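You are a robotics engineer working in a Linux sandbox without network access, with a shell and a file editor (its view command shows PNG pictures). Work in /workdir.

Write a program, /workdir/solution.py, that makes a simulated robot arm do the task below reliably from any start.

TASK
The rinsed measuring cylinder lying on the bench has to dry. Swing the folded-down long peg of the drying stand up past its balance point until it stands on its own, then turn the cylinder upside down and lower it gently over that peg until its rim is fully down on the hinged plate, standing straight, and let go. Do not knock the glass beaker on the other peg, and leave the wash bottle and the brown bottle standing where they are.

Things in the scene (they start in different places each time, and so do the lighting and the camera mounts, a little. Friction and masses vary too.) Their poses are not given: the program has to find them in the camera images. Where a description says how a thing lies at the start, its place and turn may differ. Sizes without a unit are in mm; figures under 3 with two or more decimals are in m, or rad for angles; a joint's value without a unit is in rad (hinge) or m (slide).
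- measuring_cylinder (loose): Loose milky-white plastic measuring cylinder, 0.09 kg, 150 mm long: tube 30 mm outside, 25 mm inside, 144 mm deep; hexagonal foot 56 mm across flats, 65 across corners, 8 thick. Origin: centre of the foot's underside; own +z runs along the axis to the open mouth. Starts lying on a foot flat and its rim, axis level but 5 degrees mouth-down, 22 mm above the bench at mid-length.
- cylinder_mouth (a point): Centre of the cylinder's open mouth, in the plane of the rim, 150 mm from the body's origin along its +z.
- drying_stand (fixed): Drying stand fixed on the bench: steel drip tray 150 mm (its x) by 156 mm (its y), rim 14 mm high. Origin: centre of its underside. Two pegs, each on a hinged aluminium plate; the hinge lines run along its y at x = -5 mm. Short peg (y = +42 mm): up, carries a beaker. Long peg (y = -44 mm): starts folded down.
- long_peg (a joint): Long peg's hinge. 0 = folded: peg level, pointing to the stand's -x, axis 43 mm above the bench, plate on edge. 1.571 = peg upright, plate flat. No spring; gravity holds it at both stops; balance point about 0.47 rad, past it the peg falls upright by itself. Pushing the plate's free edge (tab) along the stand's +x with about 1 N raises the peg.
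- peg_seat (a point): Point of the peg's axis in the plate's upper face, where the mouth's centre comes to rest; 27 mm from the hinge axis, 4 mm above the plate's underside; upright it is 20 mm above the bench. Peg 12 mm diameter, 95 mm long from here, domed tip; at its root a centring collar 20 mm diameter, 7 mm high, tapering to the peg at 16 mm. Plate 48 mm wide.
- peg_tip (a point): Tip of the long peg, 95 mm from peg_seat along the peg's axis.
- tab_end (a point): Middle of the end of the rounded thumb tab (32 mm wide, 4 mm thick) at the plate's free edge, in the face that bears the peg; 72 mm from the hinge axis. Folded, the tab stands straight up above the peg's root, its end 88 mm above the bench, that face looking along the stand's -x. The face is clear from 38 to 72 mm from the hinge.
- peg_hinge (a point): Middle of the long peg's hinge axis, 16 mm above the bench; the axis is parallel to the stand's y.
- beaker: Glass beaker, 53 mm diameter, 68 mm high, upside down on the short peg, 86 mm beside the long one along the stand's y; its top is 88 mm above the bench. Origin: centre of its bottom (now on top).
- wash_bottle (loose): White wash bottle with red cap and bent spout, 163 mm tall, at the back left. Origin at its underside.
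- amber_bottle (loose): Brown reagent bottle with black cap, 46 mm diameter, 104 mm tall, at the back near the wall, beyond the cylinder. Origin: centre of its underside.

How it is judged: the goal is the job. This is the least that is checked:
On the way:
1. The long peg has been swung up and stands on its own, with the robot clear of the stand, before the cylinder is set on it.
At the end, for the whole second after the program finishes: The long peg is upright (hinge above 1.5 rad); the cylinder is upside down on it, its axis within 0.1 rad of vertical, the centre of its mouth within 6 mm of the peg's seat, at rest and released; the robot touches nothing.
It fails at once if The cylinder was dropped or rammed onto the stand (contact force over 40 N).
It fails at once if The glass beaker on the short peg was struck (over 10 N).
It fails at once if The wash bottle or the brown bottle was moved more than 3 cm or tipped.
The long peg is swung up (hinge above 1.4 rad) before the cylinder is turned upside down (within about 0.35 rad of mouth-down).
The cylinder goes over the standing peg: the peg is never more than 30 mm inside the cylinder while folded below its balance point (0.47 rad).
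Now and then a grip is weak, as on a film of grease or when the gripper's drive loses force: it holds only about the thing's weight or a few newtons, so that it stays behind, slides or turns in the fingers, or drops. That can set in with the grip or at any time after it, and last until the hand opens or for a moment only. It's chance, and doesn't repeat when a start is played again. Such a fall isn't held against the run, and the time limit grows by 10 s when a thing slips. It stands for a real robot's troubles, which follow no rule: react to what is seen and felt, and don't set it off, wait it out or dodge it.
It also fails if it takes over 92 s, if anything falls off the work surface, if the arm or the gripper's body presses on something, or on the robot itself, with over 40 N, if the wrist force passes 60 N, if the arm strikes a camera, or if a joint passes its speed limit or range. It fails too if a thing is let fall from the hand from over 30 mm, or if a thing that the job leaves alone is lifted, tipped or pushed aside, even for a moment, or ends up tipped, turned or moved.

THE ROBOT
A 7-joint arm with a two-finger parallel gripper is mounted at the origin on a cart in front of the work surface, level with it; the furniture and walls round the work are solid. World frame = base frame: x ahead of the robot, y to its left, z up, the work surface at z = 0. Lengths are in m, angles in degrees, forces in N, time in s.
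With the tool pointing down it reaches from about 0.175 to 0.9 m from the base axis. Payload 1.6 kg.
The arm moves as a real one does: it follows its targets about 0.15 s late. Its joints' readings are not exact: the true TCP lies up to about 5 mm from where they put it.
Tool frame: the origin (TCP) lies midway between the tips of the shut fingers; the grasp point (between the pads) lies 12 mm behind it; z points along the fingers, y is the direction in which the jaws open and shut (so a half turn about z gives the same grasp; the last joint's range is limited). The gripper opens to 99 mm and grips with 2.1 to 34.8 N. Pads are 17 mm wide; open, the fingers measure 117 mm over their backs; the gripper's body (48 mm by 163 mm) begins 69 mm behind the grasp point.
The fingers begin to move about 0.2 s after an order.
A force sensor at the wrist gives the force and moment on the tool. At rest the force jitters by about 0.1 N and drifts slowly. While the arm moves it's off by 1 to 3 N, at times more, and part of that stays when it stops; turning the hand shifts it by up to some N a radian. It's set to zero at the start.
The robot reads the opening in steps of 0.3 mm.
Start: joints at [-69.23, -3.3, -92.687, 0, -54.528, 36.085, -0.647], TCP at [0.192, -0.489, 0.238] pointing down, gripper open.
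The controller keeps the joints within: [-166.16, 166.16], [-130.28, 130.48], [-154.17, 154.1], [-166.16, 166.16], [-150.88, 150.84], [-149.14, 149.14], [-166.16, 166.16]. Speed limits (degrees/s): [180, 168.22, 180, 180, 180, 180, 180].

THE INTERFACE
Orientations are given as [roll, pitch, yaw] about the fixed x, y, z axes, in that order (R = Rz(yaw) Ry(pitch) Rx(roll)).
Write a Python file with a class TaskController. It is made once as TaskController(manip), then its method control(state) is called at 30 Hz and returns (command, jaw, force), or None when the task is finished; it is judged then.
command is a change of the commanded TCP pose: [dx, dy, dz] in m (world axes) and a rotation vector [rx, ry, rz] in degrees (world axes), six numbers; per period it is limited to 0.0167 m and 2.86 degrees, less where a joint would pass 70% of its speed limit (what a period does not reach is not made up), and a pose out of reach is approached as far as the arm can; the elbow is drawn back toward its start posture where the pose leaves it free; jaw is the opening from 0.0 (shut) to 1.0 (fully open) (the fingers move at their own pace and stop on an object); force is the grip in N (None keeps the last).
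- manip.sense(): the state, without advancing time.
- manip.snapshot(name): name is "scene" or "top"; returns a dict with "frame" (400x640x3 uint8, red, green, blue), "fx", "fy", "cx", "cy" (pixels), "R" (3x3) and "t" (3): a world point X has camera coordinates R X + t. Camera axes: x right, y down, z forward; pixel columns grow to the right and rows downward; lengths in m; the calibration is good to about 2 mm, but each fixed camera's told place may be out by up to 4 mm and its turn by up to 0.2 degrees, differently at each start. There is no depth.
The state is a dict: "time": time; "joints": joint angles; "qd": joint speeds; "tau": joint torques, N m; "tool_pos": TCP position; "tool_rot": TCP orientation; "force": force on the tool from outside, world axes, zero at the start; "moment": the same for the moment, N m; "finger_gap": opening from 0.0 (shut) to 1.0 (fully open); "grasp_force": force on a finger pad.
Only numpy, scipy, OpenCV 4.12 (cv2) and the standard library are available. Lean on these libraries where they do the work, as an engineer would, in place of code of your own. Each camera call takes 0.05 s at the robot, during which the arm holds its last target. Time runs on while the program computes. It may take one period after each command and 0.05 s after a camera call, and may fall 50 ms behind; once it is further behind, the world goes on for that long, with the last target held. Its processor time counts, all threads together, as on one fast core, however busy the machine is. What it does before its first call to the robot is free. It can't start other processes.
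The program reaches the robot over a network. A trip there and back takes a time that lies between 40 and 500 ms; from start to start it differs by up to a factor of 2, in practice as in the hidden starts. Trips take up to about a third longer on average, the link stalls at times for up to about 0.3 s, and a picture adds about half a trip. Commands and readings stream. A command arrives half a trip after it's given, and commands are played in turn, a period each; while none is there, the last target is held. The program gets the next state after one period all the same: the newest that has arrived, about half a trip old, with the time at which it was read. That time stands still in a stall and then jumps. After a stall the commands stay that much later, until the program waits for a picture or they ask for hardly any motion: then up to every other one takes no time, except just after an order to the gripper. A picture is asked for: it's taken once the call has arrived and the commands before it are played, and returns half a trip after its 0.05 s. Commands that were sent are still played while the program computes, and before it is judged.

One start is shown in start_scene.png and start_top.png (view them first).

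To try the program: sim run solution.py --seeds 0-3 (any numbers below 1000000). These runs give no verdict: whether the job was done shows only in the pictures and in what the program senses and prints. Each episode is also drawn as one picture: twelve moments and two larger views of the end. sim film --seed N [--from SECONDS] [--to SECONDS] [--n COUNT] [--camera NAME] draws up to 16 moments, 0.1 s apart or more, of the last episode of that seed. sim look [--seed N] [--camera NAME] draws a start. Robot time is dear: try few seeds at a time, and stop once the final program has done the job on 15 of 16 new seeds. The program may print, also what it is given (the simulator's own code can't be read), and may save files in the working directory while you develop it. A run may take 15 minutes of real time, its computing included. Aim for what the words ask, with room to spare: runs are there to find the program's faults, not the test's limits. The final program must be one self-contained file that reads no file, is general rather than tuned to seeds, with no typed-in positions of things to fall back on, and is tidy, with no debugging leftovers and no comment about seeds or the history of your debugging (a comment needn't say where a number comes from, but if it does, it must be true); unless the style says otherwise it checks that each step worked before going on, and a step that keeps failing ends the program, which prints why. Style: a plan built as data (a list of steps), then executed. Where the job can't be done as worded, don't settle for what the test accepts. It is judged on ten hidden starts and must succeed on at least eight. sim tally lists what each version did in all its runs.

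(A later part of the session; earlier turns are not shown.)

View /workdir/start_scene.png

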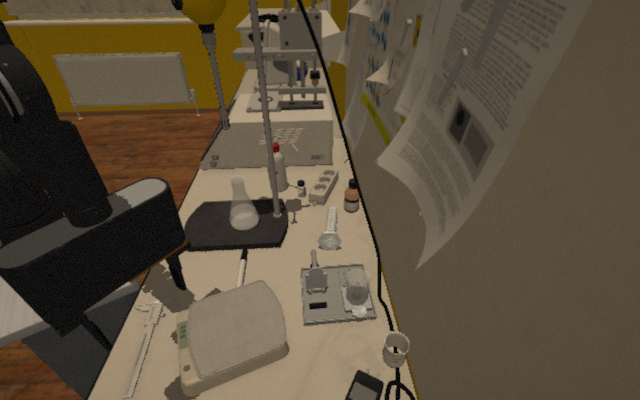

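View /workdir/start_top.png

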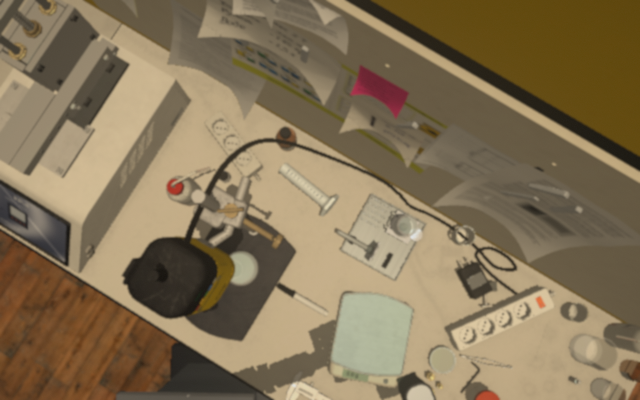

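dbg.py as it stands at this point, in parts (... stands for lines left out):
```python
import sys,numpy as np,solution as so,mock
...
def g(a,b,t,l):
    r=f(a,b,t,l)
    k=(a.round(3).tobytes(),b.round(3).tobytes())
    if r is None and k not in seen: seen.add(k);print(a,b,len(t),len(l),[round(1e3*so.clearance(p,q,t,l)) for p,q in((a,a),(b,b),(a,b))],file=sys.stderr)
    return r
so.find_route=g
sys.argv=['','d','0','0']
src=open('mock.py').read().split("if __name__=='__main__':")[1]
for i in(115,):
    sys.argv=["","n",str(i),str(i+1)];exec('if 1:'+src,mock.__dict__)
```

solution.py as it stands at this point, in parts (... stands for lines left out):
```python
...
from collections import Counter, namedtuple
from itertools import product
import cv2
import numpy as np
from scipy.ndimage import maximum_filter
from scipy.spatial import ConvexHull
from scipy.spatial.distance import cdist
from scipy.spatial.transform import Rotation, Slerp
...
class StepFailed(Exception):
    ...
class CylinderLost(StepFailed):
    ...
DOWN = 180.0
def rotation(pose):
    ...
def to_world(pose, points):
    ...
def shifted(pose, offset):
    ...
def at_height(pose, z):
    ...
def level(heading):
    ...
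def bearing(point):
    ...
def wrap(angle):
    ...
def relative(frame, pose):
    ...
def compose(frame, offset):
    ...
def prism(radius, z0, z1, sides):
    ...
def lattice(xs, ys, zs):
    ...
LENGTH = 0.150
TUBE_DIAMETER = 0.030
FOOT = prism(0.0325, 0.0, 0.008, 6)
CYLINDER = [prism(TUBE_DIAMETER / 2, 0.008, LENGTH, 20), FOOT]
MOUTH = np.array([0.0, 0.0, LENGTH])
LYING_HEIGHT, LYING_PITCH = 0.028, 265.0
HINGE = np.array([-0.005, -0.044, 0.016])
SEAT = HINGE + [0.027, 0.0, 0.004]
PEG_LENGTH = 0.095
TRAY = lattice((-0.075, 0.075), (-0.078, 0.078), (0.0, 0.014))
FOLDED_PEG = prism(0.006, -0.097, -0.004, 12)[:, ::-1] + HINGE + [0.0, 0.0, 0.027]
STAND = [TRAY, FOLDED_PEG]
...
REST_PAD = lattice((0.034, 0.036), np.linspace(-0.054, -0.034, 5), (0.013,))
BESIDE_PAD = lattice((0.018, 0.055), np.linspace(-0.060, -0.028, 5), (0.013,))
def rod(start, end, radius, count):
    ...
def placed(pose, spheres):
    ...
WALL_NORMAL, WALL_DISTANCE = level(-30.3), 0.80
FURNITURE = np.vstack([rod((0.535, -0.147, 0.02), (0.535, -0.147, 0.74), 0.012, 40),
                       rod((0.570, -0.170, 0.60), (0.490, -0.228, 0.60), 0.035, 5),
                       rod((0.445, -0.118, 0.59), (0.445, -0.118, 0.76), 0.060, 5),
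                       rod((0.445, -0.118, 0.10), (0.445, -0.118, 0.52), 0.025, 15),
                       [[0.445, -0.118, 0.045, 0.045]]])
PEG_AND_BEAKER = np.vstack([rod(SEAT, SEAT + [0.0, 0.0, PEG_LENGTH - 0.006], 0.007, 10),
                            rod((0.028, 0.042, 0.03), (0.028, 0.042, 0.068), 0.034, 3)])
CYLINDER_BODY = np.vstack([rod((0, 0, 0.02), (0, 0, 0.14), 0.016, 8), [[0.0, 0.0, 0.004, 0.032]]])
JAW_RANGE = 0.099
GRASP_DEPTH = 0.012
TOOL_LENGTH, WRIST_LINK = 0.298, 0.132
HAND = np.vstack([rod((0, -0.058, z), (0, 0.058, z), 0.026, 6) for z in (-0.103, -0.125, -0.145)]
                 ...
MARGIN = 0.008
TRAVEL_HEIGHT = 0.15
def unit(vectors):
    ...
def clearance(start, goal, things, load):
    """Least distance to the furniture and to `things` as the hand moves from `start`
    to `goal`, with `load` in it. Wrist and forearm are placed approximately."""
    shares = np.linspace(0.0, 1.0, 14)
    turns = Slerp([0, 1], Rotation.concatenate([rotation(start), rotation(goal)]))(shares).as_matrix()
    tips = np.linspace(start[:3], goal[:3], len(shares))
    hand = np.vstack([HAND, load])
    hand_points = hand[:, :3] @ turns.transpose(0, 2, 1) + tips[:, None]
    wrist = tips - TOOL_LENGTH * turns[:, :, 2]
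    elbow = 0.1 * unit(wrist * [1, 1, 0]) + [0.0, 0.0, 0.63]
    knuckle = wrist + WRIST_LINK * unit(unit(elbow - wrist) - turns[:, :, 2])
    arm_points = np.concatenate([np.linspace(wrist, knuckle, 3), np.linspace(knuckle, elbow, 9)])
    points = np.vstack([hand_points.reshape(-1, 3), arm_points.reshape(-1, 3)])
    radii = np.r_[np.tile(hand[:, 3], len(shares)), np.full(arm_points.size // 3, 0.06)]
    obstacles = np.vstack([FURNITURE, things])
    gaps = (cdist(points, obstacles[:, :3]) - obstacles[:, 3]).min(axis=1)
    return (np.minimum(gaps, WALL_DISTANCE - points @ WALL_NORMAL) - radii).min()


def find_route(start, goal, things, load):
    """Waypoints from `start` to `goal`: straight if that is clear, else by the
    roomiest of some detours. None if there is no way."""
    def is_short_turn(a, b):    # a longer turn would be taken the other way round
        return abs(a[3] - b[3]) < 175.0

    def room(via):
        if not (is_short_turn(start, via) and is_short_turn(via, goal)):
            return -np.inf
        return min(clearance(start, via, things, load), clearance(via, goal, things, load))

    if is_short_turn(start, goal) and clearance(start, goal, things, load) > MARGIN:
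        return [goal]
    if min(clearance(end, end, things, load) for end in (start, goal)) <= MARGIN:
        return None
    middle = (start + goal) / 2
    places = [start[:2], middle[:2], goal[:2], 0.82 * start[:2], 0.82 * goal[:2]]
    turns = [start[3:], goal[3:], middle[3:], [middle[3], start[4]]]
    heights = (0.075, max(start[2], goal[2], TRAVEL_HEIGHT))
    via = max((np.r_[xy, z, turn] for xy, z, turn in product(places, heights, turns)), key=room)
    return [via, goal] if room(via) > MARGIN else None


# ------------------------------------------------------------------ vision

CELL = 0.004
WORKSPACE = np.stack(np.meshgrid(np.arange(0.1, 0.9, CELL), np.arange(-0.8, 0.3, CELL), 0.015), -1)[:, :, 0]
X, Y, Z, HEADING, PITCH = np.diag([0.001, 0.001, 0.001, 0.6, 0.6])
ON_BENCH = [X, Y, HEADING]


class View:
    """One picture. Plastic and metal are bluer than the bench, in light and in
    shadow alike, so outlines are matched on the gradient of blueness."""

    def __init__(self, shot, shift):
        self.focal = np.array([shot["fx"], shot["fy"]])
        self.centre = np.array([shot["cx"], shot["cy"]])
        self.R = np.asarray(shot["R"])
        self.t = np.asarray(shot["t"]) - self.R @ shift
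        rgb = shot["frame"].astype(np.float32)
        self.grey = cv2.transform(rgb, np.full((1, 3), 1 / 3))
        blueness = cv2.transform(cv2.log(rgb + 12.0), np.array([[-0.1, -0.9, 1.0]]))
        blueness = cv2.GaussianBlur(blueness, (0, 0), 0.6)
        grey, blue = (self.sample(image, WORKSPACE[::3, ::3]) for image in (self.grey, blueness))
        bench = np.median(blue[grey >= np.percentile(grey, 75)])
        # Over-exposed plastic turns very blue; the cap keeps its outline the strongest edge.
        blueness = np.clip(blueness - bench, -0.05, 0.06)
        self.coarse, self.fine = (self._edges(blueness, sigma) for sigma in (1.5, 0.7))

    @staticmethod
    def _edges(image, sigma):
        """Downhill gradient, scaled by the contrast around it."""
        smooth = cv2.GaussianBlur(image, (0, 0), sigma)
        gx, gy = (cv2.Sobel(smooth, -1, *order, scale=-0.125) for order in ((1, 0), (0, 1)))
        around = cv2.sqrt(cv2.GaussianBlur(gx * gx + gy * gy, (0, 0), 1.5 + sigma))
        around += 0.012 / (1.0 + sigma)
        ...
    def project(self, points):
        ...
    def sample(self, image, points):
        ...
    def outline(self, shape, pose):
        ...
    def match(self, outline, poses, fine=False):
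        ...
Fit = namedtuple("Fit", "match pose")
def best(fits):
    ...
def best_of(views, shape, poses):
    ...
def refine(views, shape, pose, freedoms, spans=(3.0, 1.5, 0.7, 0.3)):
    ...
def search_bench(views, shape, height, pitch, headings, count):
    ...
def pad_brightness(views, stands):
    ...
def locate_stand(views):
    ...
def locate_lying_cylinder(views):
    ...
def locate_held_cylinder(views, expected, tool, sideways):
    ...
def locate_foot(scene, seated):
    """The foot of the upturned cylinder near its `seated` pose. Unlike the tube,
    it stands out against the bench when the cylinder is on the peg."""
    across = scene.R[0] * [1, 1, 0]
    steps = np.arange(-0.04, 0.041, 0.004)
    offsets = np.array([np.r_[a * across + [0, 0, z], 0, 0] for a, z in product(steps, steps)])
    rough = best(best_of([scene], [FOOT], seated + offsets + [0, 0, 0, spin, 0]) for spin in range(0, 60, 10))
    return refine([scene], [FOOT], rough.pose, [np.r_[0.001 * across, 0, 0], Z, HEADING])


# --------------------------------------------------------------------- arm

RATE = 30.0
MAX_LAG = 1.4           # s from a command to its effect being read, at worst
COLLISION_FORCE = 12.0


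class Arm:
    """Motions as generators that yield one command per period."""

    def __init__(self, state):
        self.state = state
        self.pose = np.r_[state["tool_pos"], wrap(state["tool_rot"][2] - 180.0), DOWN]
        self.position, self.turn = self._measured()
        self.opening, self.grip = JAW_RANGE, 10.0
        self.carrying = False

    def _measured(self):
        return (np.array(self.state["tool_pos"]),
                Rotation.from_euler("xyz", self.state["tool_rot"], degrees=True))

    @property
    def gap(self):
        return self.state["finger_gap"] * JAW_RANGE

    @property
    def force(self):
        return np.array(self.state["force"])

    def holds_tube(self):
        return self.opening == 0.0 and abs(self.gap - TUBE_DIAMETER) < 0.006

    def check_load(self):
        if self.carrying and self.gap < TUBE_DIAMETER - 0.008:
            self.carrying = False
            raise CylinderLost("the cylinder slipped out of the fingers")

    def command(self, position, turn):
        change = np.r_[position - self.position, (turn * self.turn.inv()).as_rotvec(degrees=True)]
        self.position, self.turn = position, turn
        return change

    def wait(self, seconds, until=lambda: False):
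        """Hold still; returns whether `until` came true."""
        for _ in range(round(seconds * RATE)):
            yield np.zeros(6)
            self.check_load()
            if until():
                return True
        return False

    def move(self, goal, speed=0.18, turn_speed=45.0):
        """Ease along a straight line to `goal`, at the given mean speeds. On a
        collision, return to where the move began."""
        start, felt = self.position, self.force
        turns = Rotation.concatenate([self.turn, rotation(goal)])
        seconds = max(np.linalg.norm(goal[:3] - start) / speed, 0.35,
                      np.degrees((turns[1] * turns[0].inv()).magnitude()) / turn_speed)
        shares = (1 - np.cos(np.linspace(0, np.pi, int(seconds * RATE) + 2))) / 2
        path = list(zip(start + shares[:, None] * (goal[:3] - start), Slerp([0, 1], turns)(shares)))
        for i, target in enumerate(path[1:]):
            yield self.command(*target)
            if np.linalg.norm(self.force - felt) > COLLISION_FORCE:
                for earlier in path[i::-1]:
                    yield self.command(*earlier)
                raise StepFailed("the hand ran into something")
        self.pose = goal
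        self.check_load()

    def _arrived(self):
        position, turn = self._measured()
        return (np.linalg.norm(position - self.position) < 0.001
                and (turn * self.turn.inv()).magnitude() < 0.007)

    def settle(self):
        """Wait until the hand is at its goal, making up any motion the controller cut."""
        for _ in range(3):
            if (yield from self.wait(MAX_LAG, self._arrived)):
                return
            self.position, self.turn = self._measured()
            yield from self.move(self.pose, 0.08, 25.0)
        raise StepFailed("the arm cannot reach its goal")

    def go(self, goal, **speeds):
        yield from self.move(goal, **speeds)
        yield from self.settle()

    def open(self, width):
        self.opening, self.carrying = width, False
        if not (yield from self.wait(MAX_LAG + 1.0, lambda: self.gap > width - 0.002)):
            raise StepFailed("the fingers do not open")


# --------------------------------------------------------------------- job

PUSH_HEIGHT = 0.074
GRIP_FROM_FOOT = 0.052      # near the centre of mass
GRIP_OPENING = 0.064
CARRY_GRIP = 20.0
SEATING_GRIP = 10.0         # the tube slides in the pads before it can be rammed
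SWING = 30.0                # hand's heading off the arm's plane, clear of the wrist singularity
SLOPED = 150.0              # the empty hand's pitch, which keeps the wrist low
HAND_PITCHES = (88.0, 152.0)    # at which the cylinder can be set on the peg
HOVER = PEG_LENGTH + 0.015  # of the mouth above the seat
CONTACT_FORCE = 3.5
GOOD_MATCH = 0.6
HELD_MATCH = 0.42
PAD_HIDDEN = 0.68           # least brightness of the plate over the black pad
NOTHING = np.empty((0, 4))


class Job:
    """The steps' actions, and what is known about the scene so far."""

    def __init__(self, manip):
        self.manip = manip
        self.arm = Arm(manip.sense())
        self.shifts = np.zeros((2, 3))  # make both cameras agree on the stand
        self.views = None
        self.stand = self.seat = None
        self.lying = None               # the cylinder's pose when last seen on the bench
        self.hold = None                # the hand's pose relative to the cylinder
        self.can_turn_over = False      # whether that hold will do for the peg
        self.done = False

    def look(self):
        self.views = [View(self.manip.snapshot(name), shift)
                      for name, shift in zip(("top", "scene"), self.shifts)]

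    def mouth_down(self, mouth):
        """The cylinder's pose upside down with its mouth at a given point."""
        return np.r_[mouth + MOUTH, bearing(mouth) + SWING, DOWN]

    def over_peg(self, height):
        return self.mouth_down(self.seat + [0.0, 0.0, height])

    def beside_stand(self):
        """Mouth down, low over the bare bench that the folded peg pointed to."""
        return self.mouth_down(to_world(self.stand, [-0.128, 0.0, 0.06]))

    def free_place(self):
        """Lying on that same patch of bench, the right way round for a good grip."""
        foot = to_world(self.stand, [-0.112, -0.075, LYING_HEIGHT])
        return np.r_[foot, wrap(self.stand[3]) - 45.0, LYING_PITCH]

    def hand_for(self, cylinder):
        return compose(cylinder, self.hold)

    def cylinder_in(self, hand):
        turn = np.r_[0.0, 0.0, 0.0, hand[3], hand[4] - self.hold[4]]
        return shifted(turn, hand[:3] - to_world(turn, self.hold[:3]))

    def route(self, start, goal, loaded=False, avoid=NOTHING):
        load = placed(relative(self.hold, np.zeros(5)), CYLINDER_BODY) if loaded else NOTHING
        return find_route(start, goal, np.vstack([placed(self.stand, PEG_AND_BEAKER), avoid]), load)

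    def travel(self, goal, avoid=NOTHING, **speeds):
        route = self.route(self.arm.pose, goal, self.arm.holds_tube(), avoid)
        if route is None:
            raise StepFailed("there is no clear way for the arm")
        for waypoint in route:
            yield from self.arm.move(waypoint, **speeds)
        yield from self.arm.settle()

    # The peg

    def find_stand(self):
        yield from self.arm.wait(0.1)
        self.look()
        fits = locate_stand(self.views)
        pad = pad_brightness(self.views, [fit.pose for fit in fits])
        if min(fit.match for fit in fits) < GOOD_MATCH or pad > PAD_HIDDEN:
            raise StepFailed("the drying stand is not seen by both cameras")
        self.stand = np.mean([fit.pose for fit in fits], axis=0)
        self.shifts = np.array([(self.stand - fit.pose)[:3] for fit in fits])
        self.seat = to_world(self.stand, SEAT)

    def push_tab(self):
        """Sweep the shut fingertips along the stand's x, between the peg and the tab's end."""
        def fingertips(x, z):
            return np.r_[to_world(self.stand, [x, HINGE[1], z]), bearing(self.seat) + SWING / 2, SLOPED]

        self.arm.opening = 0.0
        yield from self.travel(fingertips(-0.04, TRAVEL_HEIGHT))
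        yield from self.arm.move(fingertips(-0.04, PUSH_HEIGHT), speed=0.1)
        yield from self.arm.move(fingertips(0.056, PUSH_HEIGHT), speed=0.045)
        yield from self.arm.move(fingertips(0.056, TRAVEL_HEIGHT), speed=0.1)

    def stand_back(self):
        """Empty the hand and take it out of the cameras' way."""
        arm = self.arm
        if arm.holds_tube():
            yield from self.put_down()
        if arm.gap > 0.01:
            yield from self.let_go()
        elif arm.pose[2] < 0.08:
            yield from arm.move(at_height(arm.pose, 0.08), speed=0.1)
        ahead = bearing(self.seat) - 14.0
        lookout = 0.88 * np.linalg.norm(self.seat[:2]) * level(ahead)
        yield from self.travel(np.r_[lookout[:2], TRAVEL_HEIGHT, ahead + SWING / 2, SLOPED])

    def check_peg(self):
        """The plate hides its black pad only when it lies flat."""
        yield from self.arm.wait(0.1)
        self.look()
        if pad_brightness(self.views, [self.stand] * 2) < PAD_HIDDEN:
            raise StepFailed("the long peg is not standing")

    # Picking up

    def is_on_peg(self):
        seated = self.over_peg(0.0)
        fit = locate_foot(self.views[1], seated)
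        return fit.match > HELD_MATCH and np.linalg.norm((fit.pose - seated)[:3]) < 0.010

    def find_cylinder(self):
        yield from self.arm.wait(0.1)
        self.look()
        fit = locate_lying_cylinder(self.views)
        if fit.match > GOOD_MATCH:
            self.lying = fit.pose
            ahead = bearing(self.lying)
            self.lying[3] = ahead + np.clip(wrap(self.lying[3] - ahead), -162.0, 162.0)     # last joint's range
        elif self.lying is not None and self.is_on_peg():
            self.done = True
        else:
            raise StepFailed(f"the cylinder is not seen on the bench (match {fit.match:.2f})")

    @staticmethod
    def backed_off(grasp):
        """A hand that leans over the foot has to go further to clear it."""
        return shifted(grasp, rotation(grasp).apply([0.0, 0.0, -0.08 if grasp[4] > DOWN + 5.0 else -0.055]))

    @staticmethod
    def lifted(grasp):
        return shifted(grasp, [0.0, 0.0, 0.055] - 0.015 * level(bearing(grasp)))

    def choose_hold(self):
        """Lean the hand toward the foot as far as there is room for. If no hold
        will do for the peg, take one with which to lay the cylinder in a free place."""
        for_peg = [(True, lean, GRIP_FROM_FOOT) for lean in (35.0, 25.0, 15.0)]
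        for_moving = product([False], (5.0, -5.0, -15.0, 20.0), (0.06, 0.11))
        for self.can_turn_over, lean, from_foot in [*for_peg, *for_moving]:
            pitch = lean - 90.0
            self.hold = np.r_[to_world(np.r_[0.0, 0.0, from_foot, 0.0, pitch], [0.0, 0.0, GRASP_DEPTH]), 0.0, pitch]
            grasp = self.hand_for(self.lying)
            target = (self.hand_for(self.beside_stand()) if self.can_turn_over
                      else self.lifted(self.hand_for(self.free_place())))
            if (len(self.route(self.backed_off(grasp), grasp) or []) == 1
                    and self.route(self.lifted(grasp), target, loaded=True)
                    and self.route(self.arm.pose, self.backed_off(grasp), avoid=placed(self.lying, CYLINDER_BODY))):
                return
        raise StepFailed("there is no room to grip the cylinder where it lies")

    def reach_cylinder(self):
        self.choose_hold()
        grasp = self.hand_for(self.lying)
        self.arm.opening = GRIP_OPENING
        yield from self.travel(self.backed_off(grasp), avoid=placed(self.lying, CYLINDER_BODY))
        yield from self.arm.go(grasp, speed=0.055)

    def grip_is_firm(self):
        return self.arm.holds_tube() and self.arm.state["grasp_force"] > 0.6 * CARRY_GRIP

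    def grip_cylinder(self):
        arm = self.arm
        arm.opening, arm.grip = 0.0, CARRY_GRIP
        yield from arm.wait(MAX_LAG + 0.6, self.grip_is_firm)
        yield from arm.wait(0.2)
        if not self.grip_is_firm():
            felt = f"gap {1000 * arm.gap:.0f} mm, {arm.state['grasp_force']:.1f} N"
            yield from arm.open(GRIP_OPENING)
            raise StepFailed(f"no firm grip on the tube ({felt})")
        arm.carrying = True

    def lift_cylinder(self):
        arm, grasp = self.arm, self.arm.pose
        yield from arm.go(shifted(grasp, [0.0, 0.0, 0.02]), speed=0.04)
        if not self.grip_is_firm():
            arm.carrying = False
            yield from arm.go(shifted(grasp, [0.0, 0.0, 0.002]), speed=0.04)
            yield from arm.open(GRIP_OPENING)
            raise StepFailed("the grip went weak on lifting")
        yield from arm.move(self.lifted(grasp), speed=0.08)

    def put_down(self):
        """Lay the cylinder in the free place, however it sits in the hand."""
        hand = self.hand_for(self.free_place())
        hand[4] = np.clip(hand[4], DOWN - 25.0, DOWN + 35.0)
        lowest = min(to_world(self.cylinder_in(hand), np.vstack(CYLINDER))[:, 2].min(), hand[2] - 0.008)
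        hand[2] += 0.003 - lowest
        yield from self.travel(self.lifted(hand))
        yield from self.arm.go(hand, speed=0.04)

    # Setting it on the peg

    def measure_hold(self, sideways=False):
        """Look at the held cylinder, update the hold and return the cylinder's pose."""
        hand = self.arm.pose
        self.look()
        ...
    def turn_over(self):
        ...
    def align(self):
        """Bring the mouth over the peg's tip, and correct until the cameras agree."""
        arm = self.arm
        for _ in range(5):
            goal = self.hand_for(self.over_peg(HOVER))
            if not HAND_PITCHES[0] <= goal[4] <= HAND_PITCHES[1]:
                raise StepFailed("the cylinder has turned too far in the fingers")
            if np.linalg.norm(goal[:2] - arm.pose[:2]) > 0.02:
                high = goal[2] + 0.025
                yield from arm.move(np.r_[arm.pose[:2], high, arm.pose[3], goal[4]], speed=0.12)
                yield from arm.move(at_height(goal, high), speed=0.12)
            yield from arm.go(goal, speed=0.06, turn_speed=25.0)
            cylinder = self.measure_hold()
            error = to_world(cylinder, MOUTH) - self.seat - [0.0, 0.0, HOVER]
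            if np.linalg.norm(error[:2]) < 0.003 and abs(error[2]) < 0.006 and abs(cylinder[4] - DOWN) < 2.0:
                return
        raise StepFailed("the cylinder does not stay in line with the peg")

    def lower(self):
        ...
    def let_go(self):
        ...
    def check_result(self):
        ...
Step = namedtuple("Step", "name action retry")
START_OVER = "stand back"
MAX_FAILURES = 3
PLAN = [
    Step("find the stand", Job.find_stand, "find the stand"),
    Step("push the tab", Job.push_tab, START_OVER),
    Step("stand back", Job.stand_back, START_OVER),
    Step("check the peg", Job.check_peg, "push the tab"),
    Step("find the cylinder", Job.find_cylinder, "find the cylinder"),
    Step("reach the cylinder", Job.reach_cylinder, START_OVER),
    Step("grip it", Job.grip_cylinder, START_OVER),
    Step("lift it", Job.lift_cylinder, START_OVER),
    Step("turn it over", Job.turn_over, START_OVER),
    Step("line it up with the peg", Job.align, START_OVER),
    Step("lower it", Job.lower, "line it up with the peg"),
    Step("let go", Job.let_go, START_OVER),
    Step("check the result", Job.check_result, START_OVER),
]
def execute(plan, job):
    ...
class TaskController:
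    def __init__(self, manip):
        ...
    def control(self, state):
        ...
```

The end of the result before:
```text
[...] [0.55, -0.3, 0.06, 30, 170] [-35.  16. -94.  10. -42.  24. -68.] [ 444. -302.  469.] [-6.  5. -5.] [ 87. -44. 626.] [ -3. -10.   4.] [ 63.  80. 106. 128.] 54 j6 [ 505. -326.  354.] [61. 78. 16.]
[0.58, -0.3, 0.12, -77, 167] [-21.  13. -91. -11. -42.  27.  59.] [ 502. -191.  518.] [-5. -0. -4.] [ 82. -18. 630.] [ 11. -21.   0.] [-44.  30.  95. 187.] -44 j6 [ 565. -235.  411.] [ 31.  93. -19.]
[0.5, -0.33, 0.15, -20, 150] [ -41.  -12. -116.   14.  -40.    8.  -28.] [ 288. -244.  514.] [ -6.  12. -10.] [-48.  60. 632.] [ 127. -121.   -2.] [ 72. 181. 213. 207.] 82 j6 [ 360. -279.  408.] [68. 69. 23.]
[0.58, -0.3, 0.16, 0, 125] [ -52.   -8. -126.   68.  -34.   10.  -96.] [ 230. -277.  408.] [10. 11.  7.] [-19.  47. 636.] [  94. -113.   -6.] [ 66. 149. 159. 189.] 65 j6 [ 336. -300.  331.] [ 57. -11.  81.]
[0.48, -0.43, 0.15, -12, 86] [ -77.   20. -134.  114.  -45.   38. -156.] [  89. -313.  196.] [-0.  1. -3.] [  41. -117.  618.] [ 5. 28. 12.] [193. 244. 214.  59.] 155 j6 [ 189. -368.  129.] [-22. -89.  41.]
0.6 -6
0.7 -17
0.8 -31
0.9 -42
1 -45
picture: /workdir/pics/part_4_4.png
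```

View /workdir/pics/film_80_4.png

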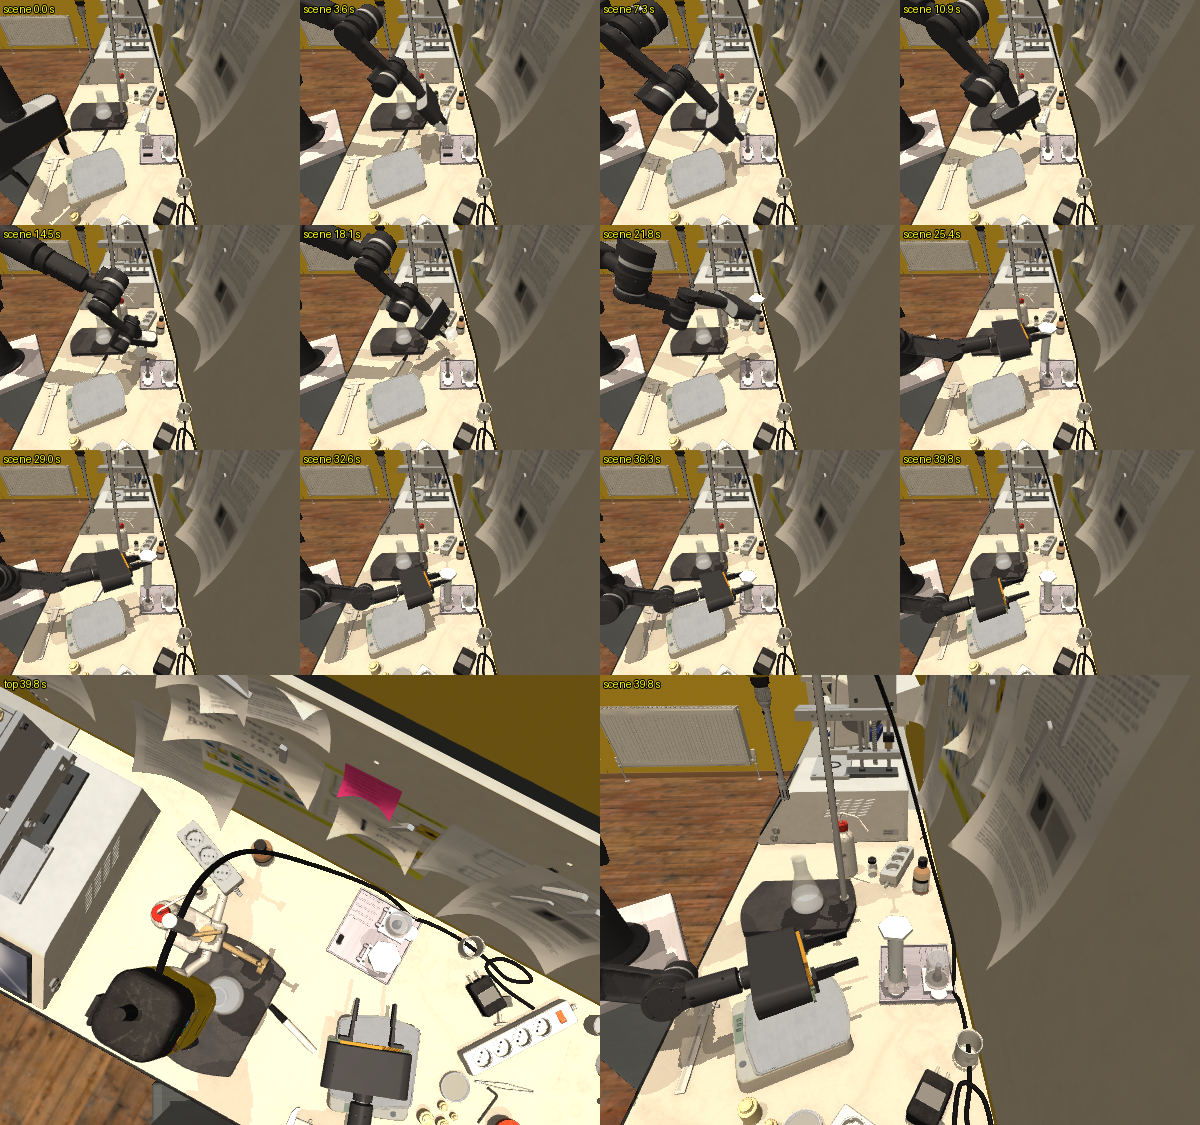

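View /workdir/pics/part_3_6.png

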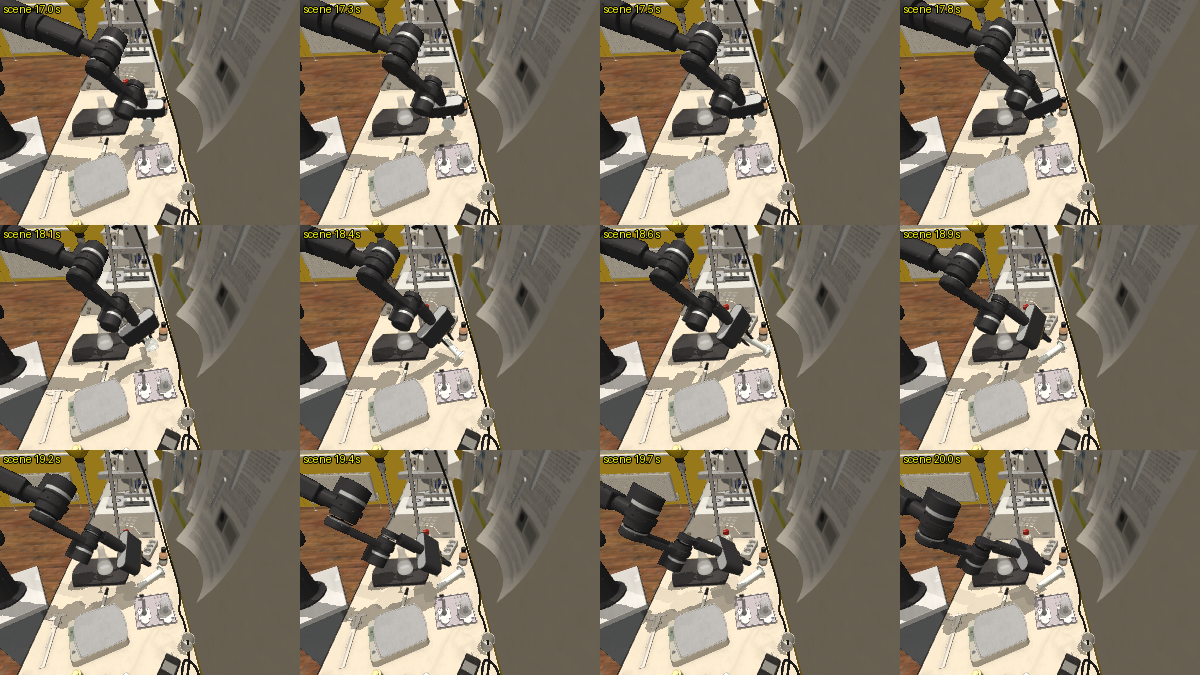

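```bash
cd /workdir; python3 - <<'E'
s=open('solution.py').read()
def rep(a,b):
    global s
    assert s.count(a)==1,a
    s=s.replace(a,b)
def cut(a,b,new):
    global s
    i=s.index(a);j=s.index(b,i);s=s[:i]+new+s[j:]
rep("np.full(arm_points.size // 3, 0.06)","np.full(arm_points.size // 3, 0.05)")
cut("    places = [start[:2]","    return [via, goal]",'''    high = max(start[2], goal[2], TRAVEL_HEIGHT)
    places = [start[:3], middle[:3], goal[:3]]
    places += [np.r_[scale * end[:2], z] for end in (start, goal)
               for scale, z in ((1.0, high), (0.82, high), (0.82, 0.085))]
    turns = [start[3:], goal[3:], middle[3:], [middle[3], start[4]]]
    via = max((np.r_[place, turn] for place, turn in product(places, turns)), key=room)
''')
rep("GRIP_FROM_FOOT = 0.052","GRIP_FROM_FOOT = 0.048")
rep("HAND_PITCHES = (88.0, 152.0)    # at which the cylinder can be set on the peg\n","HAND_PITCHES = (83.0, 152.0)    # at which the cylinder can be set on the peg\nLOWEST_WRIST = 0.12\n")
rep("        self.hold = None  ","        self.first_place = None         # where it lay at first\n        self.hold = None  ")
cut("    def free_place","    def hand_for",'''    def free_places(self):
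        """Where the cylinder can be laid down the right way round for a good grip."""
        places = [self.first_place]
        for turn, foot in ((10.0, [-0.098, -0.01]), (-20.0, [-0.104, -0.045]), (-45.0, [-0.112, -0.075])):
            places.append(np.r_[to_world(self.stand, [*foot, LYING_HEIGHT]), wrap(self.stand[3]) + turn, LYING_PITCH])
        return [place for place in places if any(self.is_in_reach(compose(place, hold)) for hold in PEG_HOLDS)]

''')
rep('''NOTHING = np.empty((0, 4))

''','''NOTHING = np.empty((0, 4))


def make_hold(lean, from_foot):
    """The hand's pose relative to the cylinder, leaning toward its foot by `lean` degrees."""
    grasp = np.r_[0.0, 0.0, from_foot, 0.0, lean - 90.0]
    return np.r_[to_world(grasp, [0.0, 0.0, GRASP_DEPTH]), grasp[3:]]


PEG_HOLDS = [make_hold(lean, GRIP_FROM_FOOT) for lean in (33.0, 24.0, 15.0)]
MOVING_HOLDS = [make_hold(lean, from_foot) for lean in (5.0, -3.0, 13.0, -12.0) for from_foot in (0.06, 0.10)]


def backed_off(grasp):
    """A hand that leans over the foot has further to go to clear it."""
    return shifted(grasp, rotation(grasp).apply([0.0, 0.0, -0.08 if grasp[4] > DOWN + 15.0 else -0.048]))


def lifted(grasp):
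    """An upright hand stays low, to pass under the homogeniser."""
    return shifted(grasp, [0.0, 0.0, 0.055 if grasp[4] > DOWN + 15.0 else 0.038] - 0.015 * level(bearing(grasp)))

''')
rep('''    def travel(self''','''    def is_in_reach(self, grasp):
        return clearance(backed_off(grasp), grasp, placed(self.stand, PEG_AND_BEAKER), NOTHING) > MARGIN

    def travel(self''')
rep('''162.0)     # last joint's range
''','''162.0)     # last joint's range
            if self.first_place is None:
                self.first_place = self.lying
''')
cut("    @staticmethod\n    def backed_off","    def reach_cylinder",'''    def find_laying(self, start):
        """The hand's pose that lays the cylinder in a free place, however it sits
        in the hand. None if no such place can be reached from `start`."""
        for place in self.free_places():
            hand = self.hand_for(place)
            hand[4] = np.clip(hand[4], DOWN - 20.0, DOWN + 35.0)
            lowest = min(to_world(self.cylinder_in(hand), np.vstack(CYLINDER))[:, 2].min(), hand[2] - 0.008)
            hand[2] += 0.003 - lowest
            if self.is_in_reach(hand) and self.route(start, lifted(hand), loaded=True):
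                return hand
        return None

    def choose_hold(self):
        """Lean the hand toward the foot as far as there is room for. If no hold
        will do for the peg, take one with which to lay the cylinder in a free place."""
        for rank, hold in enumerate(PEG_HOLDS + MOVING_HOLDS):
            self.hold, self.can_turn_over = hold, rank < len(PEG_HOLDS)
            grasp = self.hand_for(self.lying)
            if not (self.is_in_reach(grasp)
                    and self.route(self.arm.pose, backed_off(grasp), avoid=placed(self.lying, CYLINDER_BODY))):
                continue
            if self.can_turn_over:
                way_on = self.route(lifted(grasp), self.hand_for(self.beside_stand()), loaded=True)
            else:
                way_on = self.find_laying(lifted(grasp))
            if way_on is not None:
                return
        raise StepFailed("there is no room to grip the cylinder where it lies")

''')
cut("    def put_down","    # Setting it",'''    def put_down(self):
        hand = self.find_laying(self.arm.pose)
        if hand is None:
            raise StepFailed("there is no place to lay the cylinder down")
        yield from self.travel(lifted(hand))
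        yield from self.arm.go(hand, speed=0.04)

''')
s=s.replace("self.backed_off","backed_off").replace("self.lifted","lifted")
cut("            if not HAND_PITCHES[0]","            yield from arm.go(goal, speed=0.06",'''            seated_wrist = to_world(self.hand_for(self.over_peg(0.0)), [0.0, 0.0, -TOOL_LENGTH])
            if not HAND_PITCHES[0] <= goal[4] <= HAND_PITCHES[1] or seated_wrist[2] < LOWEST_WRIST:
                raise StepFailed("the cylinder has turned too far in the fingers")
            if np.linalg.norm((to_world(self.cylinder_in(arm.pose), MOUTH) - self.seat)[:2]) > 0.012:
                high = goal[2] + 0.025
                yield from self.travel(at_height(arm.pose, high), speed=0.12)
                yield from self.travel(at_height(goal, high), speed=0.12, turn_speed=25.0)
''')
rep("        elif arm.pose[2] < 0.08:\n            yield from arm.move(at_height(arm.pose, 0.08), speed=0.1)\n","        elif arm.pose[2] < 0.05:\n            yield from arm.move(at_height(arm.pose, 0.06), speed=0.1)\n")
open('solution.py','w').write(s)
E
export OMP_NUM_THREADS=1; for k in 0 1 2 3; do python3 mock.py d $((k*16)) $((k*16+16)) > o$k.txt 2>&1 & done; wait; cat o[0-3].txt | grep -c ok$; cat o[0-3].txt | cut -c1-200
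```

```text
40
0 [ 515. -365.] 229 t=47 cpu 0.0 [77.  7. 35. 71.] @13 [ 82.  32. 133.  78.  55.  36. 113.] lost 0 [(33, True), (33, True)] ok
1 [ 608. -311.] 184 t=46 cpu 0.1 [27. 30. 34. 71.] @24 [ 81.  31. 137.  78.  55.  52. 122.] lost 0 [(33, True), (33, True)] ok
2 [ 569. -278.] 94 t=62 cpu 0.1 [ 3. 25. 42. 71.] @21 [ 80.  35. 134.  78.  55.  45. 121.] lost 0 [(33, True), (5, False), (33, True)] ok
3 [ 607. -293.] 30 t=25 cpu 0.1 [ 52.  91. 121.  71.] @12 [ 69.  16. 119.  33.  55.  36. 100.] lost 0 [(33, True)] ['is no room to grip the cylinder where it lies', "iving up: 'reach the cylinder' kee
4 [ 641. -256.] 339 t=28 cpu 0.0 [59. 47. 83. 71.] @14 [ 69.  24. 122.  73.  55.  36. 102.] lost 0 [(33, True)] ['is no room to grip the cylinder where it lies', "iving up: 'reach the cylinder' keeps 
5 [ 622. -239.] 289 t=24 cpu 0.0 [ 60. -12.  27.  71.] @2 [ 69.  34. 124.  29.  55.  38.  72.] lost 0 [(33, True)] ['is no room to grip the cylinder where it lies', "iving up: 'reach the cylinder' kee
6 [ 573. -318.] 193 t=49 cpu 0.0 [71. 18. 44. 71.] @14 [ 80.  29. 134.  78.  55.  36. 113.] lost 0 [(33, True), (33, True)] ok
7 [ 642. -257.] 225 t=44 cpu 0.0 [46. 16. 47. 71.] @21 [ 79.  31. 137.  78.  55.  37. 113.] lost 0 [(33, True), (33, True)] ok
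8 [ 651. -294.] 117 t=28 cpu 0.0 [49. 15. 46. 71.] @14 [ 69.  28. 127.  72.  55.  36. 103.] lost 0 [(33, True)] ['is no room to grip the cylinder where it lies', "iving up: 'reach the cylinder' keeps 
9 [ 646. -314.] 313 t=28 cpu 0.0 [60. 21. 57. 71.] @14 [ 69.  29. 118.  73.  55.  36. 101.] lost 0 [(33, True)] ['is no room to grip the cylinder where it lies', "iving up: 'reach the cylinder' keeps 
10 [ 582. -278.] 184 t=50 cpu 0.0 [11. 27. 50. 71.] @28 [ 75.  28. 129.  79.  55.  49. 122.] lost 0 [(33, True), (33, True)] ok
11 [ 625. -309.] 46 t=25 cpu 1.1 [ 57.  74. 105.  71.] @12 [ 69.  20. 121.  32.  55.  36.  84.] lost 0 [(33, True)] ['is no room to grip the cylinder where it lies', "iving up: 'reach the cylinder' ke
12 [ 622. -307.] 90 t=28 cpu 0.3 [52. 50. 82. 71.] @14 [ 69.  24. 129.  72.  55.  36. 103.] lost 0 [(33, True)] ['is no room to grip the cylinder where it lies', "iving up: 'reach the cylinder' keeps 
13 [ 628. -243.] 311 t=24 cpu 0.0 [60. 52. 84. 71.] @12 [ 69.  23. 123.  32.  55.  36.  84.] lost 0 [(33, True)] ['is no room to grip the cylinder where it lies', "iving up: 'reach the cylinder' keeps
14 [ 617. -279.] 299 t=48 cpu 0.0 [13. -0. 16. 71.] @23 [ 87.  37. 142. 103.  55.  43. 142.] lost 15 [(33, True), (15, True)] ok
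15 [ 597. -335.] 249 t=46 cpu 0.0 [76.  4. 13. 71.] @13 [ 81.  38. 134.  78.  55.  46. 113.] lost 0 [(33, True), (33, True)] ok
16 [ 595. -319.] 204 t=49 cpu 0.0 [37. 33. 70. 71.] @14 [ 77.  26. 134.  78.  55.  36. 113.] lost 0 [(33, True), (33, True)] ok
17 [ 600. -228.] 30 t=27 cpu 0.0 [54. -8. 23. 71.] @14 [ 69.  35. 132.  71.  55.  40. 103.] lost 0 [(33, True)] ['is no room to grip the cylinder where it lies', "iving up: 'reach the cylinder' keeps 
18 [ 649. -354.] 143 t=30 cpu 0.3 [ 70. 114. 108.  76.] @14 [ 69.  17. 129.  90.  55.  36. 118.] lost 11 [(24, True)] ['is no room to grip the cylinder where it lies', "iving up: 'reach the cylinder' 
19 [ 628. -369.] 151 t=24 cpu 0.7 [108. -11.  13.  71.] @12 [ 69.  37. 116.  28.  55.  42.  67.] lost 0 [(33, True)] ['is no room to grip the cylinder where it lies', "iving up: 'reach the cylinder' k
20 [ 520. -341.] 147 t=51 cpu 0.0 [56. 56. 68. 71.] @14 [ 80.  29. 133.  78.  55.  45. 144.] lost 0 [(33, True), (33, True)] ok
21 [ 632. -272.] 281 t=48 cpu 0.0 [ 11. -15.  20.  71.] @23 [ 81.  36. 134. 106.  55.  41. 141.] lost 17 [(33, True), (15, True)] ok
22 [ 554. -348.] 131 t=49 cpu 0.0 [-16.  68.  87.  71.] @23 [ 79.  24. 133.  78.  55.  36. 147.] lost 0 [(33, True), (33, True)] ok
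23 [ 552. -354.] 249 t=47 cpu 0.0 [86. 51. 42. 71.] @14 [ 83.  36. 134.  78.  55.  45. 113.] lost 0 [(33, True), (33, True)] ok
24 [ 592. -277.] 118 t=28 cpu 0.7 [50. 30. 62. 71.] @14 [ 69.  27. 127.  72.  55.  36. 103.] lost 0 [(33, True)] ['is no room to grip the cylinder where it lies', "iving up: 'reach the cylinder' keeps
25 [ 501. -266.] 0 t=55 cpu 0.0 [ 7. 10. 48. 71.] @22 [ 83.  33. 134.  78.  55.  40. 113.] lost 0 [(33, True), (5, False), (33, True)] ok
26 [ 600. -395.] 176 t=53 cpu 0.2 [ 4.  6. 31. 71.] @28 [ 79.  30. 132.  78.  55.  36. 124.] lost 16 [(33, True), (33, True)] ok
27 [ 600. -388.] 251 t=61 cpu 0.0 [ 10. -23.  11.  71.] @25 [ 80.  33. 133.  78.  55.  36. 143.] lost 0 [(33, True), (5, False), (33, True)] ok
28 [ 658. -293.] 306 t=24 cpu 0.0 [ 57.  73. 104.  71.] @12 [ 69.  19. 117.  32.  55.  36.  90.] lost 0 [(33, True)] ['is no room to grip the cylinder where it lies', "iving up: 'reach the cylinder' k
29 [ 635. -313.] 18 t=24 cpu 0.0 [66. 65. 97. 71.] @12 [ 69.  22. 117.  31.  55.  36.  81.] lost 0 [(33, True)] ['is no room to grip the cylinder where it lies', "iving up: 'reach the cylinder' keeps 
30 [ 643. -350.] 84 t=28 cpu 0.0 [57. 62. 90. 71.] @14 [ 69.  22. 123.  73.  55.  36. 102.] lost 0 [(33, True)] ['is no room to grip the cylinder where it lies', "iving up: 'reach the cylinder' keeps 
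31 [ 480. -306.] 325 t=45 cpu 0.0 [46. 72. 50. 71.] @23 [ 88.  31. 137.  94.  55.  49. 128.] lost 0 [(33, True), (24, True)] ok
32 [ 576. -348.] 57 t=60 cpu 0.0 [36. 17. 37. 71.] @20 [ 80.  37. 131.  79.  55.  49. 113.] lost 0 [(33, True), (5, False), (33, True)] ok
33 [ 544. -234.] 211 t=44 cpu 0.0 [44. 33. 69. 71.] @22 [ 80.  28. 137.  78.  55.  36. 113.] lost 0 [(33, True), (33, True)] ok
34 [ 687. -357.] 1 t=29 cpu 0.2 [74. 88. 78. 71.] @11 [ 69.  12. 121.  73.  55.  36. 101.] lost 0 [(33, True)] ['is no room to grip the cylinder where it lies', "iving up: 'reach the cylinder' keeps f
35 [ 540. -303.] 34 t=61 cpu 0.0 [ 6. 27. 71. 71.] @27 [ 81.  26. 136.  78.  55.  36. 113.] lost 0 [(33, True), (5, False), (33, True)] ok
36 [ 548. -282.] 245 t=44 cpu 0.0 [68. 57. 86. 71.] @12 [ 78.  28. 132.  78.  55.  38. 113.] lost 0 [(33, True), (33, True)] ok
37 [ 634. -384.] 253 t=27 cpu 0.0 [ 63.  64. 103.  71.] @14 [ 69.  23. 123.  73.  55.  36. 102.] lost 0 [(33, True)] ['is no room to grip the cylinder where it lies', "iving up: 'reach the cylinder' k
38 [ 579. -289.] 174 t=50 cpu 0.0 [23. 39. 60. 71.] @28 [ 79.  27. 135.  78.  55.  48. 136.] lost 0 [(33, True), (33, True)] ok
39 [ 568. -381.] 180 t=50 cpu 0.1 [82. 64. 84. 71.] @28 [ 82.  23. 131.  79.  55.  45. 118.] lost 0 [(33, True), (33, True)] ok
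40 [ 643. -274.] 262 t=49 cpu 0.0 [ 11. -21.  10.  71.] @24 [ 81.  35. 133. 106.  55.  39. 141.] lost 21 [(33, True), (15, True)] ok
41 [ 639. -391.] 343 t=29 cpu 1.3 [ 81.  89. 104.  71.] @14 [ 69.  19. 122.  73.  55.  36. 102.] lost 0 [(33, True)] ['is no room to grip the cylinder where it lies', "iving up: 'reach the cylinder' k
42 [ 616. -295.] 33 t=56 cpu 0.0 [ 7. 29. 47. 71.] @24 [ 81.  35. 133.  78.  55.  47. 113.] lost 0 [(33, True), (5, False), (33, True)] ok
43 [ 544. -271.] 211 t=48 cpu 0.0 [50. 52. 87. 71.] @14 [ 80.  24. 134.  78.  55.  36. 113.] lost 0 [(33, True), (33, True)] ok
44 [ 567. -339.] 44 t=62 cpu 0.0 [34. 34. 57. 71.] @18 [ 80.  27. 133.  78.  55.  36. 133.] lost 0 [(33, True), (5, False), (33, True)] ok
45 [ 647. -295.] 206 t=49 cpu 0.0 [53. 17. 46. 71.] @14 [ 74.  25. 128.  79.  55.  36. 113.] lost 0 [(33, True), (33, True)] ok
46 [ 525. -275.] 23 t=57 cpu 0.2 [ 3. 38. 71. 71.] @24 [ 79.  26. 136.  78.  55.  36. 113.] lost 0 [(33, True), (5, False), (33, True)] ok
47 [ 597. -276.] 267 t=46 cpu 0.0 [48. -6. 11. 71.] @24 [ 79.  39. 135.  78.  55.  50. 113.] lost 0 [(33, True), (33, True)] ok
48 [ 548. -317.] 139 t=49 cpu 0.0 [-13.   7.  35.  71.] @22 [ 86.  32. 136.  94.  55.  36. 155.] lost 0 [(33, True), (24, True)] ok
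49 [ 573. -286.] 130 t=63 cpu 0.1 [ 7. 30. 64. 71.] @22 [ 81.  31. 137.  78.  55.  44. 158.] lost 0 [(33, True), (5, False), (33, True)] ok
50 [ 623. -305.] 283 t=44 cpu 0.0 [ 29. -18.  10.  71.] @19 [ 87.  38. 138. 104.  55.  42. 142.] lost 16 [(33, True), (15, True)] ok
51 [ 614. -348.] 339 t=65 cpu 0.1 [ 5. -3. 43. 71.] @29 [ 78.  35. 134.  78.  55.  36. 146.] lost 0 [(33, True), (5, False), (33, True)] ok
52 [ 648. -301.] 221 t=48 cpu 0.0 [59. -5. 23. 71.] @14 [ 76.  31. 132.  78.  55.  36. 113.] lost 0 [(33, True), (33, True)] ok
53 [ 613. -257.] 4 t=24 cpu 0.2 [ 60. -12.  27.  71.] @2 [ 69.  34. 124.  29.  55.  38.  72.] lost 0 [(33, True)] ['is no room to grip the cylinder where it lies', "iving up: 'reach the cylinder' keep
54 [ 584. -288.] 31 t=59 cpu 0.0 [ 4. 18. 44. 71.] @20 [ 80.  34. 134.  78.  55.  45. 113.] lost 0 [(33, True), (5, False), (33, True)] ok
55 [ 639. -313.] 299 t=27 cpu 0.0 [56. 23. 56. 71.] @14 [ 69.  31. 127.  72.  55.  37. 103.] lost 0 [(33, True)] ['is no room to grip the cylinder where it lies', "iving up: 'reach the cylinder' keeps
56 [ 576. -266.] 195 t=49 cpu 0.0 [46. 15. 46. 71.] @24 [ 79.  28. 137.  78.  55.  36. 113.] lost 0 [(33, True), (33, True)] ok
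57 [ 664. -290.] 246 t=28 cpu 0.0 [60. 21. 57. 71.] @14 [ 69.  29. 118.  73.  55.  36. 101.] lost 0 [(33, True)] ['is no room to grip the cylinder where it lies', "iving up: 'reach the cylinder' keeps
58 [ 656. -323.] 111 t=27 cpu 0.0 [40. 27. 68. 71.] @14 [ 69.  28. 122.  73.  55.  36. 102.] lost 0 [(33, True)] ['is no room to grip the cylinder where it lies', "iving up: 'reach the cylinder' keeps
59 [ 657. -357.] 211 t=24 cpu 0.0 [ 57.  74. 105.  71.] @12 [ 69.  20. 121.  32.  55.  36.  84.] lost 0 [(33, True)] ['is no room to grip the cylinder where it lies', "iving up: 'reach the cylinder' k
60 [ 606. -266.] 204 t=49 cpu 0.0 [48. 50. 82. 71.] @24 [ 81.  24. 138.  77.  55.  36. 113.] lost 0 [(33, True), (33, True)] ok
61 [ 619. -257.] 134 t=28 cpu 0.0 [49. 52. 84. 71.] @14 [ 69.  23. 129.  72.  55.  36. 103.] lost 0 [(33, True)] ['is no room to grip the cylinder where it lies', "iving up: 'reach the cylinder' keeps
62 [ 656. -271.] 219 t=48 cpu 0.0 [50.  4. 34. 71.] @26 [ 79.  28. 138.  77.  55.  36. 113.] lost 0 [(33, True), (33, True)] ok
63 [ 615. -350.] 201 t=44 cpu 0.0 [88.  6. 22. 71.] @21 [ 81.  37. 134.  78.  55.  44. 113.] lost 0 [(33, True), (33, True)] ok
```

```bash
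cd /workdir; cat > dbg.py <<'E'
import sys,numpy as np,solution as so,mock
from solution import *
np.set_printoptions(precision=3,suppress=True,linewidth=200)
f=so.Job.choose_hold;seen=[]
def g(j):
    try:f(j)
    except StepFailed:
        if j not in seen:
            seen.append(j);T=placed(j.stand,PEG_AND_BEAKER);c=lambda a,b,l=NOTHING,t=T:round(1e3*clearance(a,b,t,l))
            print(j.lying,j.stand,file=sys.stderr)
            for h in MOVING_HOLDS:
                j.hold=h;G=j.hand_for(j.lying);B=backed_off(G);ld=placed(relative(h,np.zeros(5)),CYLINDER_BODY)
                print(' ',h[4]+90,'grasp',c(G,G),'back',c(B,B),c(B,B,t=placed(j.lying,CYLINDER_BODY)),'in',j.route(j.arm.pose,B,avoid=placed(j.lying,CYLINDER_BODY)) is not None,'lift',c(lifted(G),lifted(G),ld),'places',[(c(backed_off(j.hand_for(p)),j.hand_for(p)),c(lifted(j.hand_for(p)),lifted(j.hand_for(p)),ld)) for p in j.free_places()],file=sys.stderr)
        raise
so.Job.choose_hold=g
src=open('mock.py').read().split("if __name__=='__main__':")[1]
for i in(3,29,11,12,24,13):
    sys.argv=['','d',str(i),str(i+1)];exec('if 1:'+src,mock.__dict__)
E
python3 dbg.py 2>&1 >/dev/null| cut -c1-170
```

```text
[  0.659  -0.262   0.028  30.834 265.   ] [  0.535  -0.449   0.    231.93    0.   ]
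  5.0 grasp 18 back 3 3 in False lift 9 places [(1, 3), (7, 12), (6, 11), (9, 15)]
  5.0 grasp 37 back 24 24 in True lift 30 places [(-17, -18), (-11, -4), (-12, -6), (-5, 1)]
  -3.0 grasp 43 back 34 32 in True lift 36 places [(-23, -23), (-18, -9), (-20, -12), (-12, -5)]
  -3.0 grasp 66 back 57 31 in True lift 59 places [(-36, -32), (-31, -30), (-33, -27), (-19, -15)]
  13.0 grasp -11 back -24 -24 in False lift -15 places [(29, 25), (26, 39), (37, 39), (36, 39)]
  13.0 grasp 12 back -4 -4 in False lift 5 places [(7, 9), (18, 20), (17, 20), (19, 22)]
  -12.0 grasp 64 back 71 31 in True lift 66 places [(-50, -38), (-43, -39), (-44, -37), (-21, -17)]
  -12.0 grasp 70 back 74 31 in True lift 79 places [(-72, -60), (-52, -54), (-52, -56), (-36, -22)]
[  0.692  -0.295   0.028  18.017 265.   ] [  0.554  -0.453   0.    239.79    0.   ]
  5.0 grasp 18 back 1 1 in False lift 6 places [(-9, -7), (5, 11), (4, 10), (8, 14)]
  5.0 grasp 35 back 19 19 in True lift 24 places [(-35, -34), (-12, -5), (-14, -8), (-8, -2)]
  -3.0 grasp 33 back 28 28 in True lift 31 places [(-43, -41), (-18, -13), (-23, -14), (-16, -8)]
  -3.0 grasp 59 back 49 31 in True lift 39 places [(-53, -60), (-35, -39), (-37, -31), (-26, -20)]
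  13.0 grasp -5 back -19 -19 in False lift -14 places [(25, 27), (26, 36), (36, 38), (37, 40)]
  13.0 grasp 12 back -5 -5 in False lift 2 places [(-2, 0), (16, 18), (16, 18), (19, 22)]
  -12.0 grasp 42 back 51 31 in True lift 39 places [(-53, -60), (-49, -50), (-52, -41), (-28, -24)]
  -12.0 grasp 57 back 68 31 in True lift 39 places [(-41, -35), (-49, -57), (-68, -64), (-36, -35)]
[  0.666  -0.265   0.028  46.285 265.   ] [  0.522  -0.442   0.    230.13    0.   ]
  5.0 grasp 19 back 2 2 in False lift 7 places [(-13, -9), (8, 14), (7, 12), (10, 16)]
  5.0 grasp 32 back 24 24 in True lift 29 places [(-38, -36), (-10, -3), (-11, -5), (-4, 2)]
  -3.0 grasp 25 back 27 27 in True lift 35 places [(-46, -43), (-17, -10), (-20, -11), (-11, -4)]
  -3.0 grasp 35 back 36 31 in True lift 50 places [(-54, -60), (-30, -33), (-33, -26), (-19, -14)]
  13.0 grasp -12 back -24 -24 in False lift -16 places [(22, 20), (36, 41), (38, 40), (36, 39)]
  13.0 grasp 12 back -5 -5 in False lift 4 places [(-5, -2), (19, 22), (18, 21), (21, 24)]
  -12.0 grasp 29 back 32 31 in True lift 44 places [(-52, -58), (-46, -43), (-44, -36), (-21, -17)]
  -12.0 grasp 38 back 41 31 in True lift 53 places [(-42, -33), (-49, -53), (-55, -56), (-31, -21)]
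[  0.622  -0.247   0.028  90.297 265.   ] [  0.514  -0.423   0.    246.48    0.   ]
  5.0 grasp 19 back 3 3 in False lift 8 places [(-10, -10), (10, 16), (9, 15), (13, 19)]
  5.0 grasp 11 back 11 11 in True lift 24 places [(-33, -35), (-12, -11), (-16, -12), (-5, -3)]
  -3.0 grasp 22 back 19 19 in True lift 29 places [(-41, -42), (-21, -20), (-26, -20), (-14, -9)]
  -3.0 grasp 2 back -1 -1 in False lift 17 places [(-60, -54), (-45, -47), (-52, -47), (-27, -29)]
  13.0 grasp -9 back -14 -14 in False lift -14 places [(23, 25), (41, 21), (43, 45), (38, 37)]
  13.0 grasp 14 back -1 -1 in False lift 7 places [(-3, -2), (22, 21), (20, 19), (21, 14)]
  -12.0 grasp 12 back 5 5 in False lift 27 places [(-50, -51), (-50, -58), (-64, -60), (-31, -36)]
  -12.0 grasp -8 back -16 -16 in False lift 7 places [(-44, -36), (-40, -47), (-52, -61), (-53, -42)]
[  0.563  -0.224   0.028 118.897 265.   ] [  0.524  -0.424   0.    241.11    0.   ]
  5.0 grasp 9 back 4 4 in False lift 7 places [(-12, -11), (7, 11), (5, 9), (8, 13)]
  5.0 grasp 26 back 9 9 in True lift 14 places [(-29, -33), (-18, -16), (-17, -17), (-6, -6)]
  -3.0 grasp 26 back 12 12 in True lift 15 places [(-36, -39), (-29, -24), (-26, -25), (-15, -11)]
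  -3.0 grasp 31 back 20 20 in True lift 24 places [(-49, -56), (-57, -49), (-40, -45), (-29, -20)]
  13.0 grasp -12 back -12 -12 in False lift -10 places [(17, 20), (35, 37), (37, 39), (35, 30)]
  13.0 grasp 3 back 0 0 in False lift 2 places [(-2, -4), (17, 19), (15, 16), (17, 19)]
  -12.0 grasp 27 back 15 15 in True lift 30 places [(-53, -47), (-70, -58), (-55, -51), (-37, -26)]
  -12.0 grasp -7 back -19 -19 in False lift 8 places [(-47, -41), (-55, -49), (-53, -46), (-54, -48)]
[  0.667  -0.288   0.028 -48.673 265.   ] [  0.519  -0.416   0.    243.      0.   ]
  5.0 grasp -18 back -20 -20 in False lift -22 places [(-12, -12), (5, 9), (3, 7), (6, 13)]
  5.0 grasp -35 back -35 -35 in False lift -33 places [(-33, -36), (-21, -17), (-22, -20), (-11, -10)]
  -3.0 grasp -39 back -37 -37 in False lift -34 places [(-39, -42), (-31, -24), (-32, -28), (-17, -16)]
  -3.0 grasp -46 back -54 -54 in False lift -53 places [(-55, -52), (-55, -44), (-51, -53), (-29, -29)]
  13.0 grasp -7 back -18 -18 in False lift -13 places [(21, 22), (35, 33), (36, 38), (28, 24)]
  13.0 grasp -13 back -19 -19 in False lift -17 places [(-5, -5), (15, 17), (12, 11), (15, 13)]
  -12.0 grasp -59 back -63 -63 in False lift -63 places [(-49, -48), (-60, -51), (-53, -63), (-37, -33)]
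  -12.0 grasp -57 back -53 -53 in False lift -57 places [(-48, -40), (-47, -38), (-42, -49), (-60, -48)]
```

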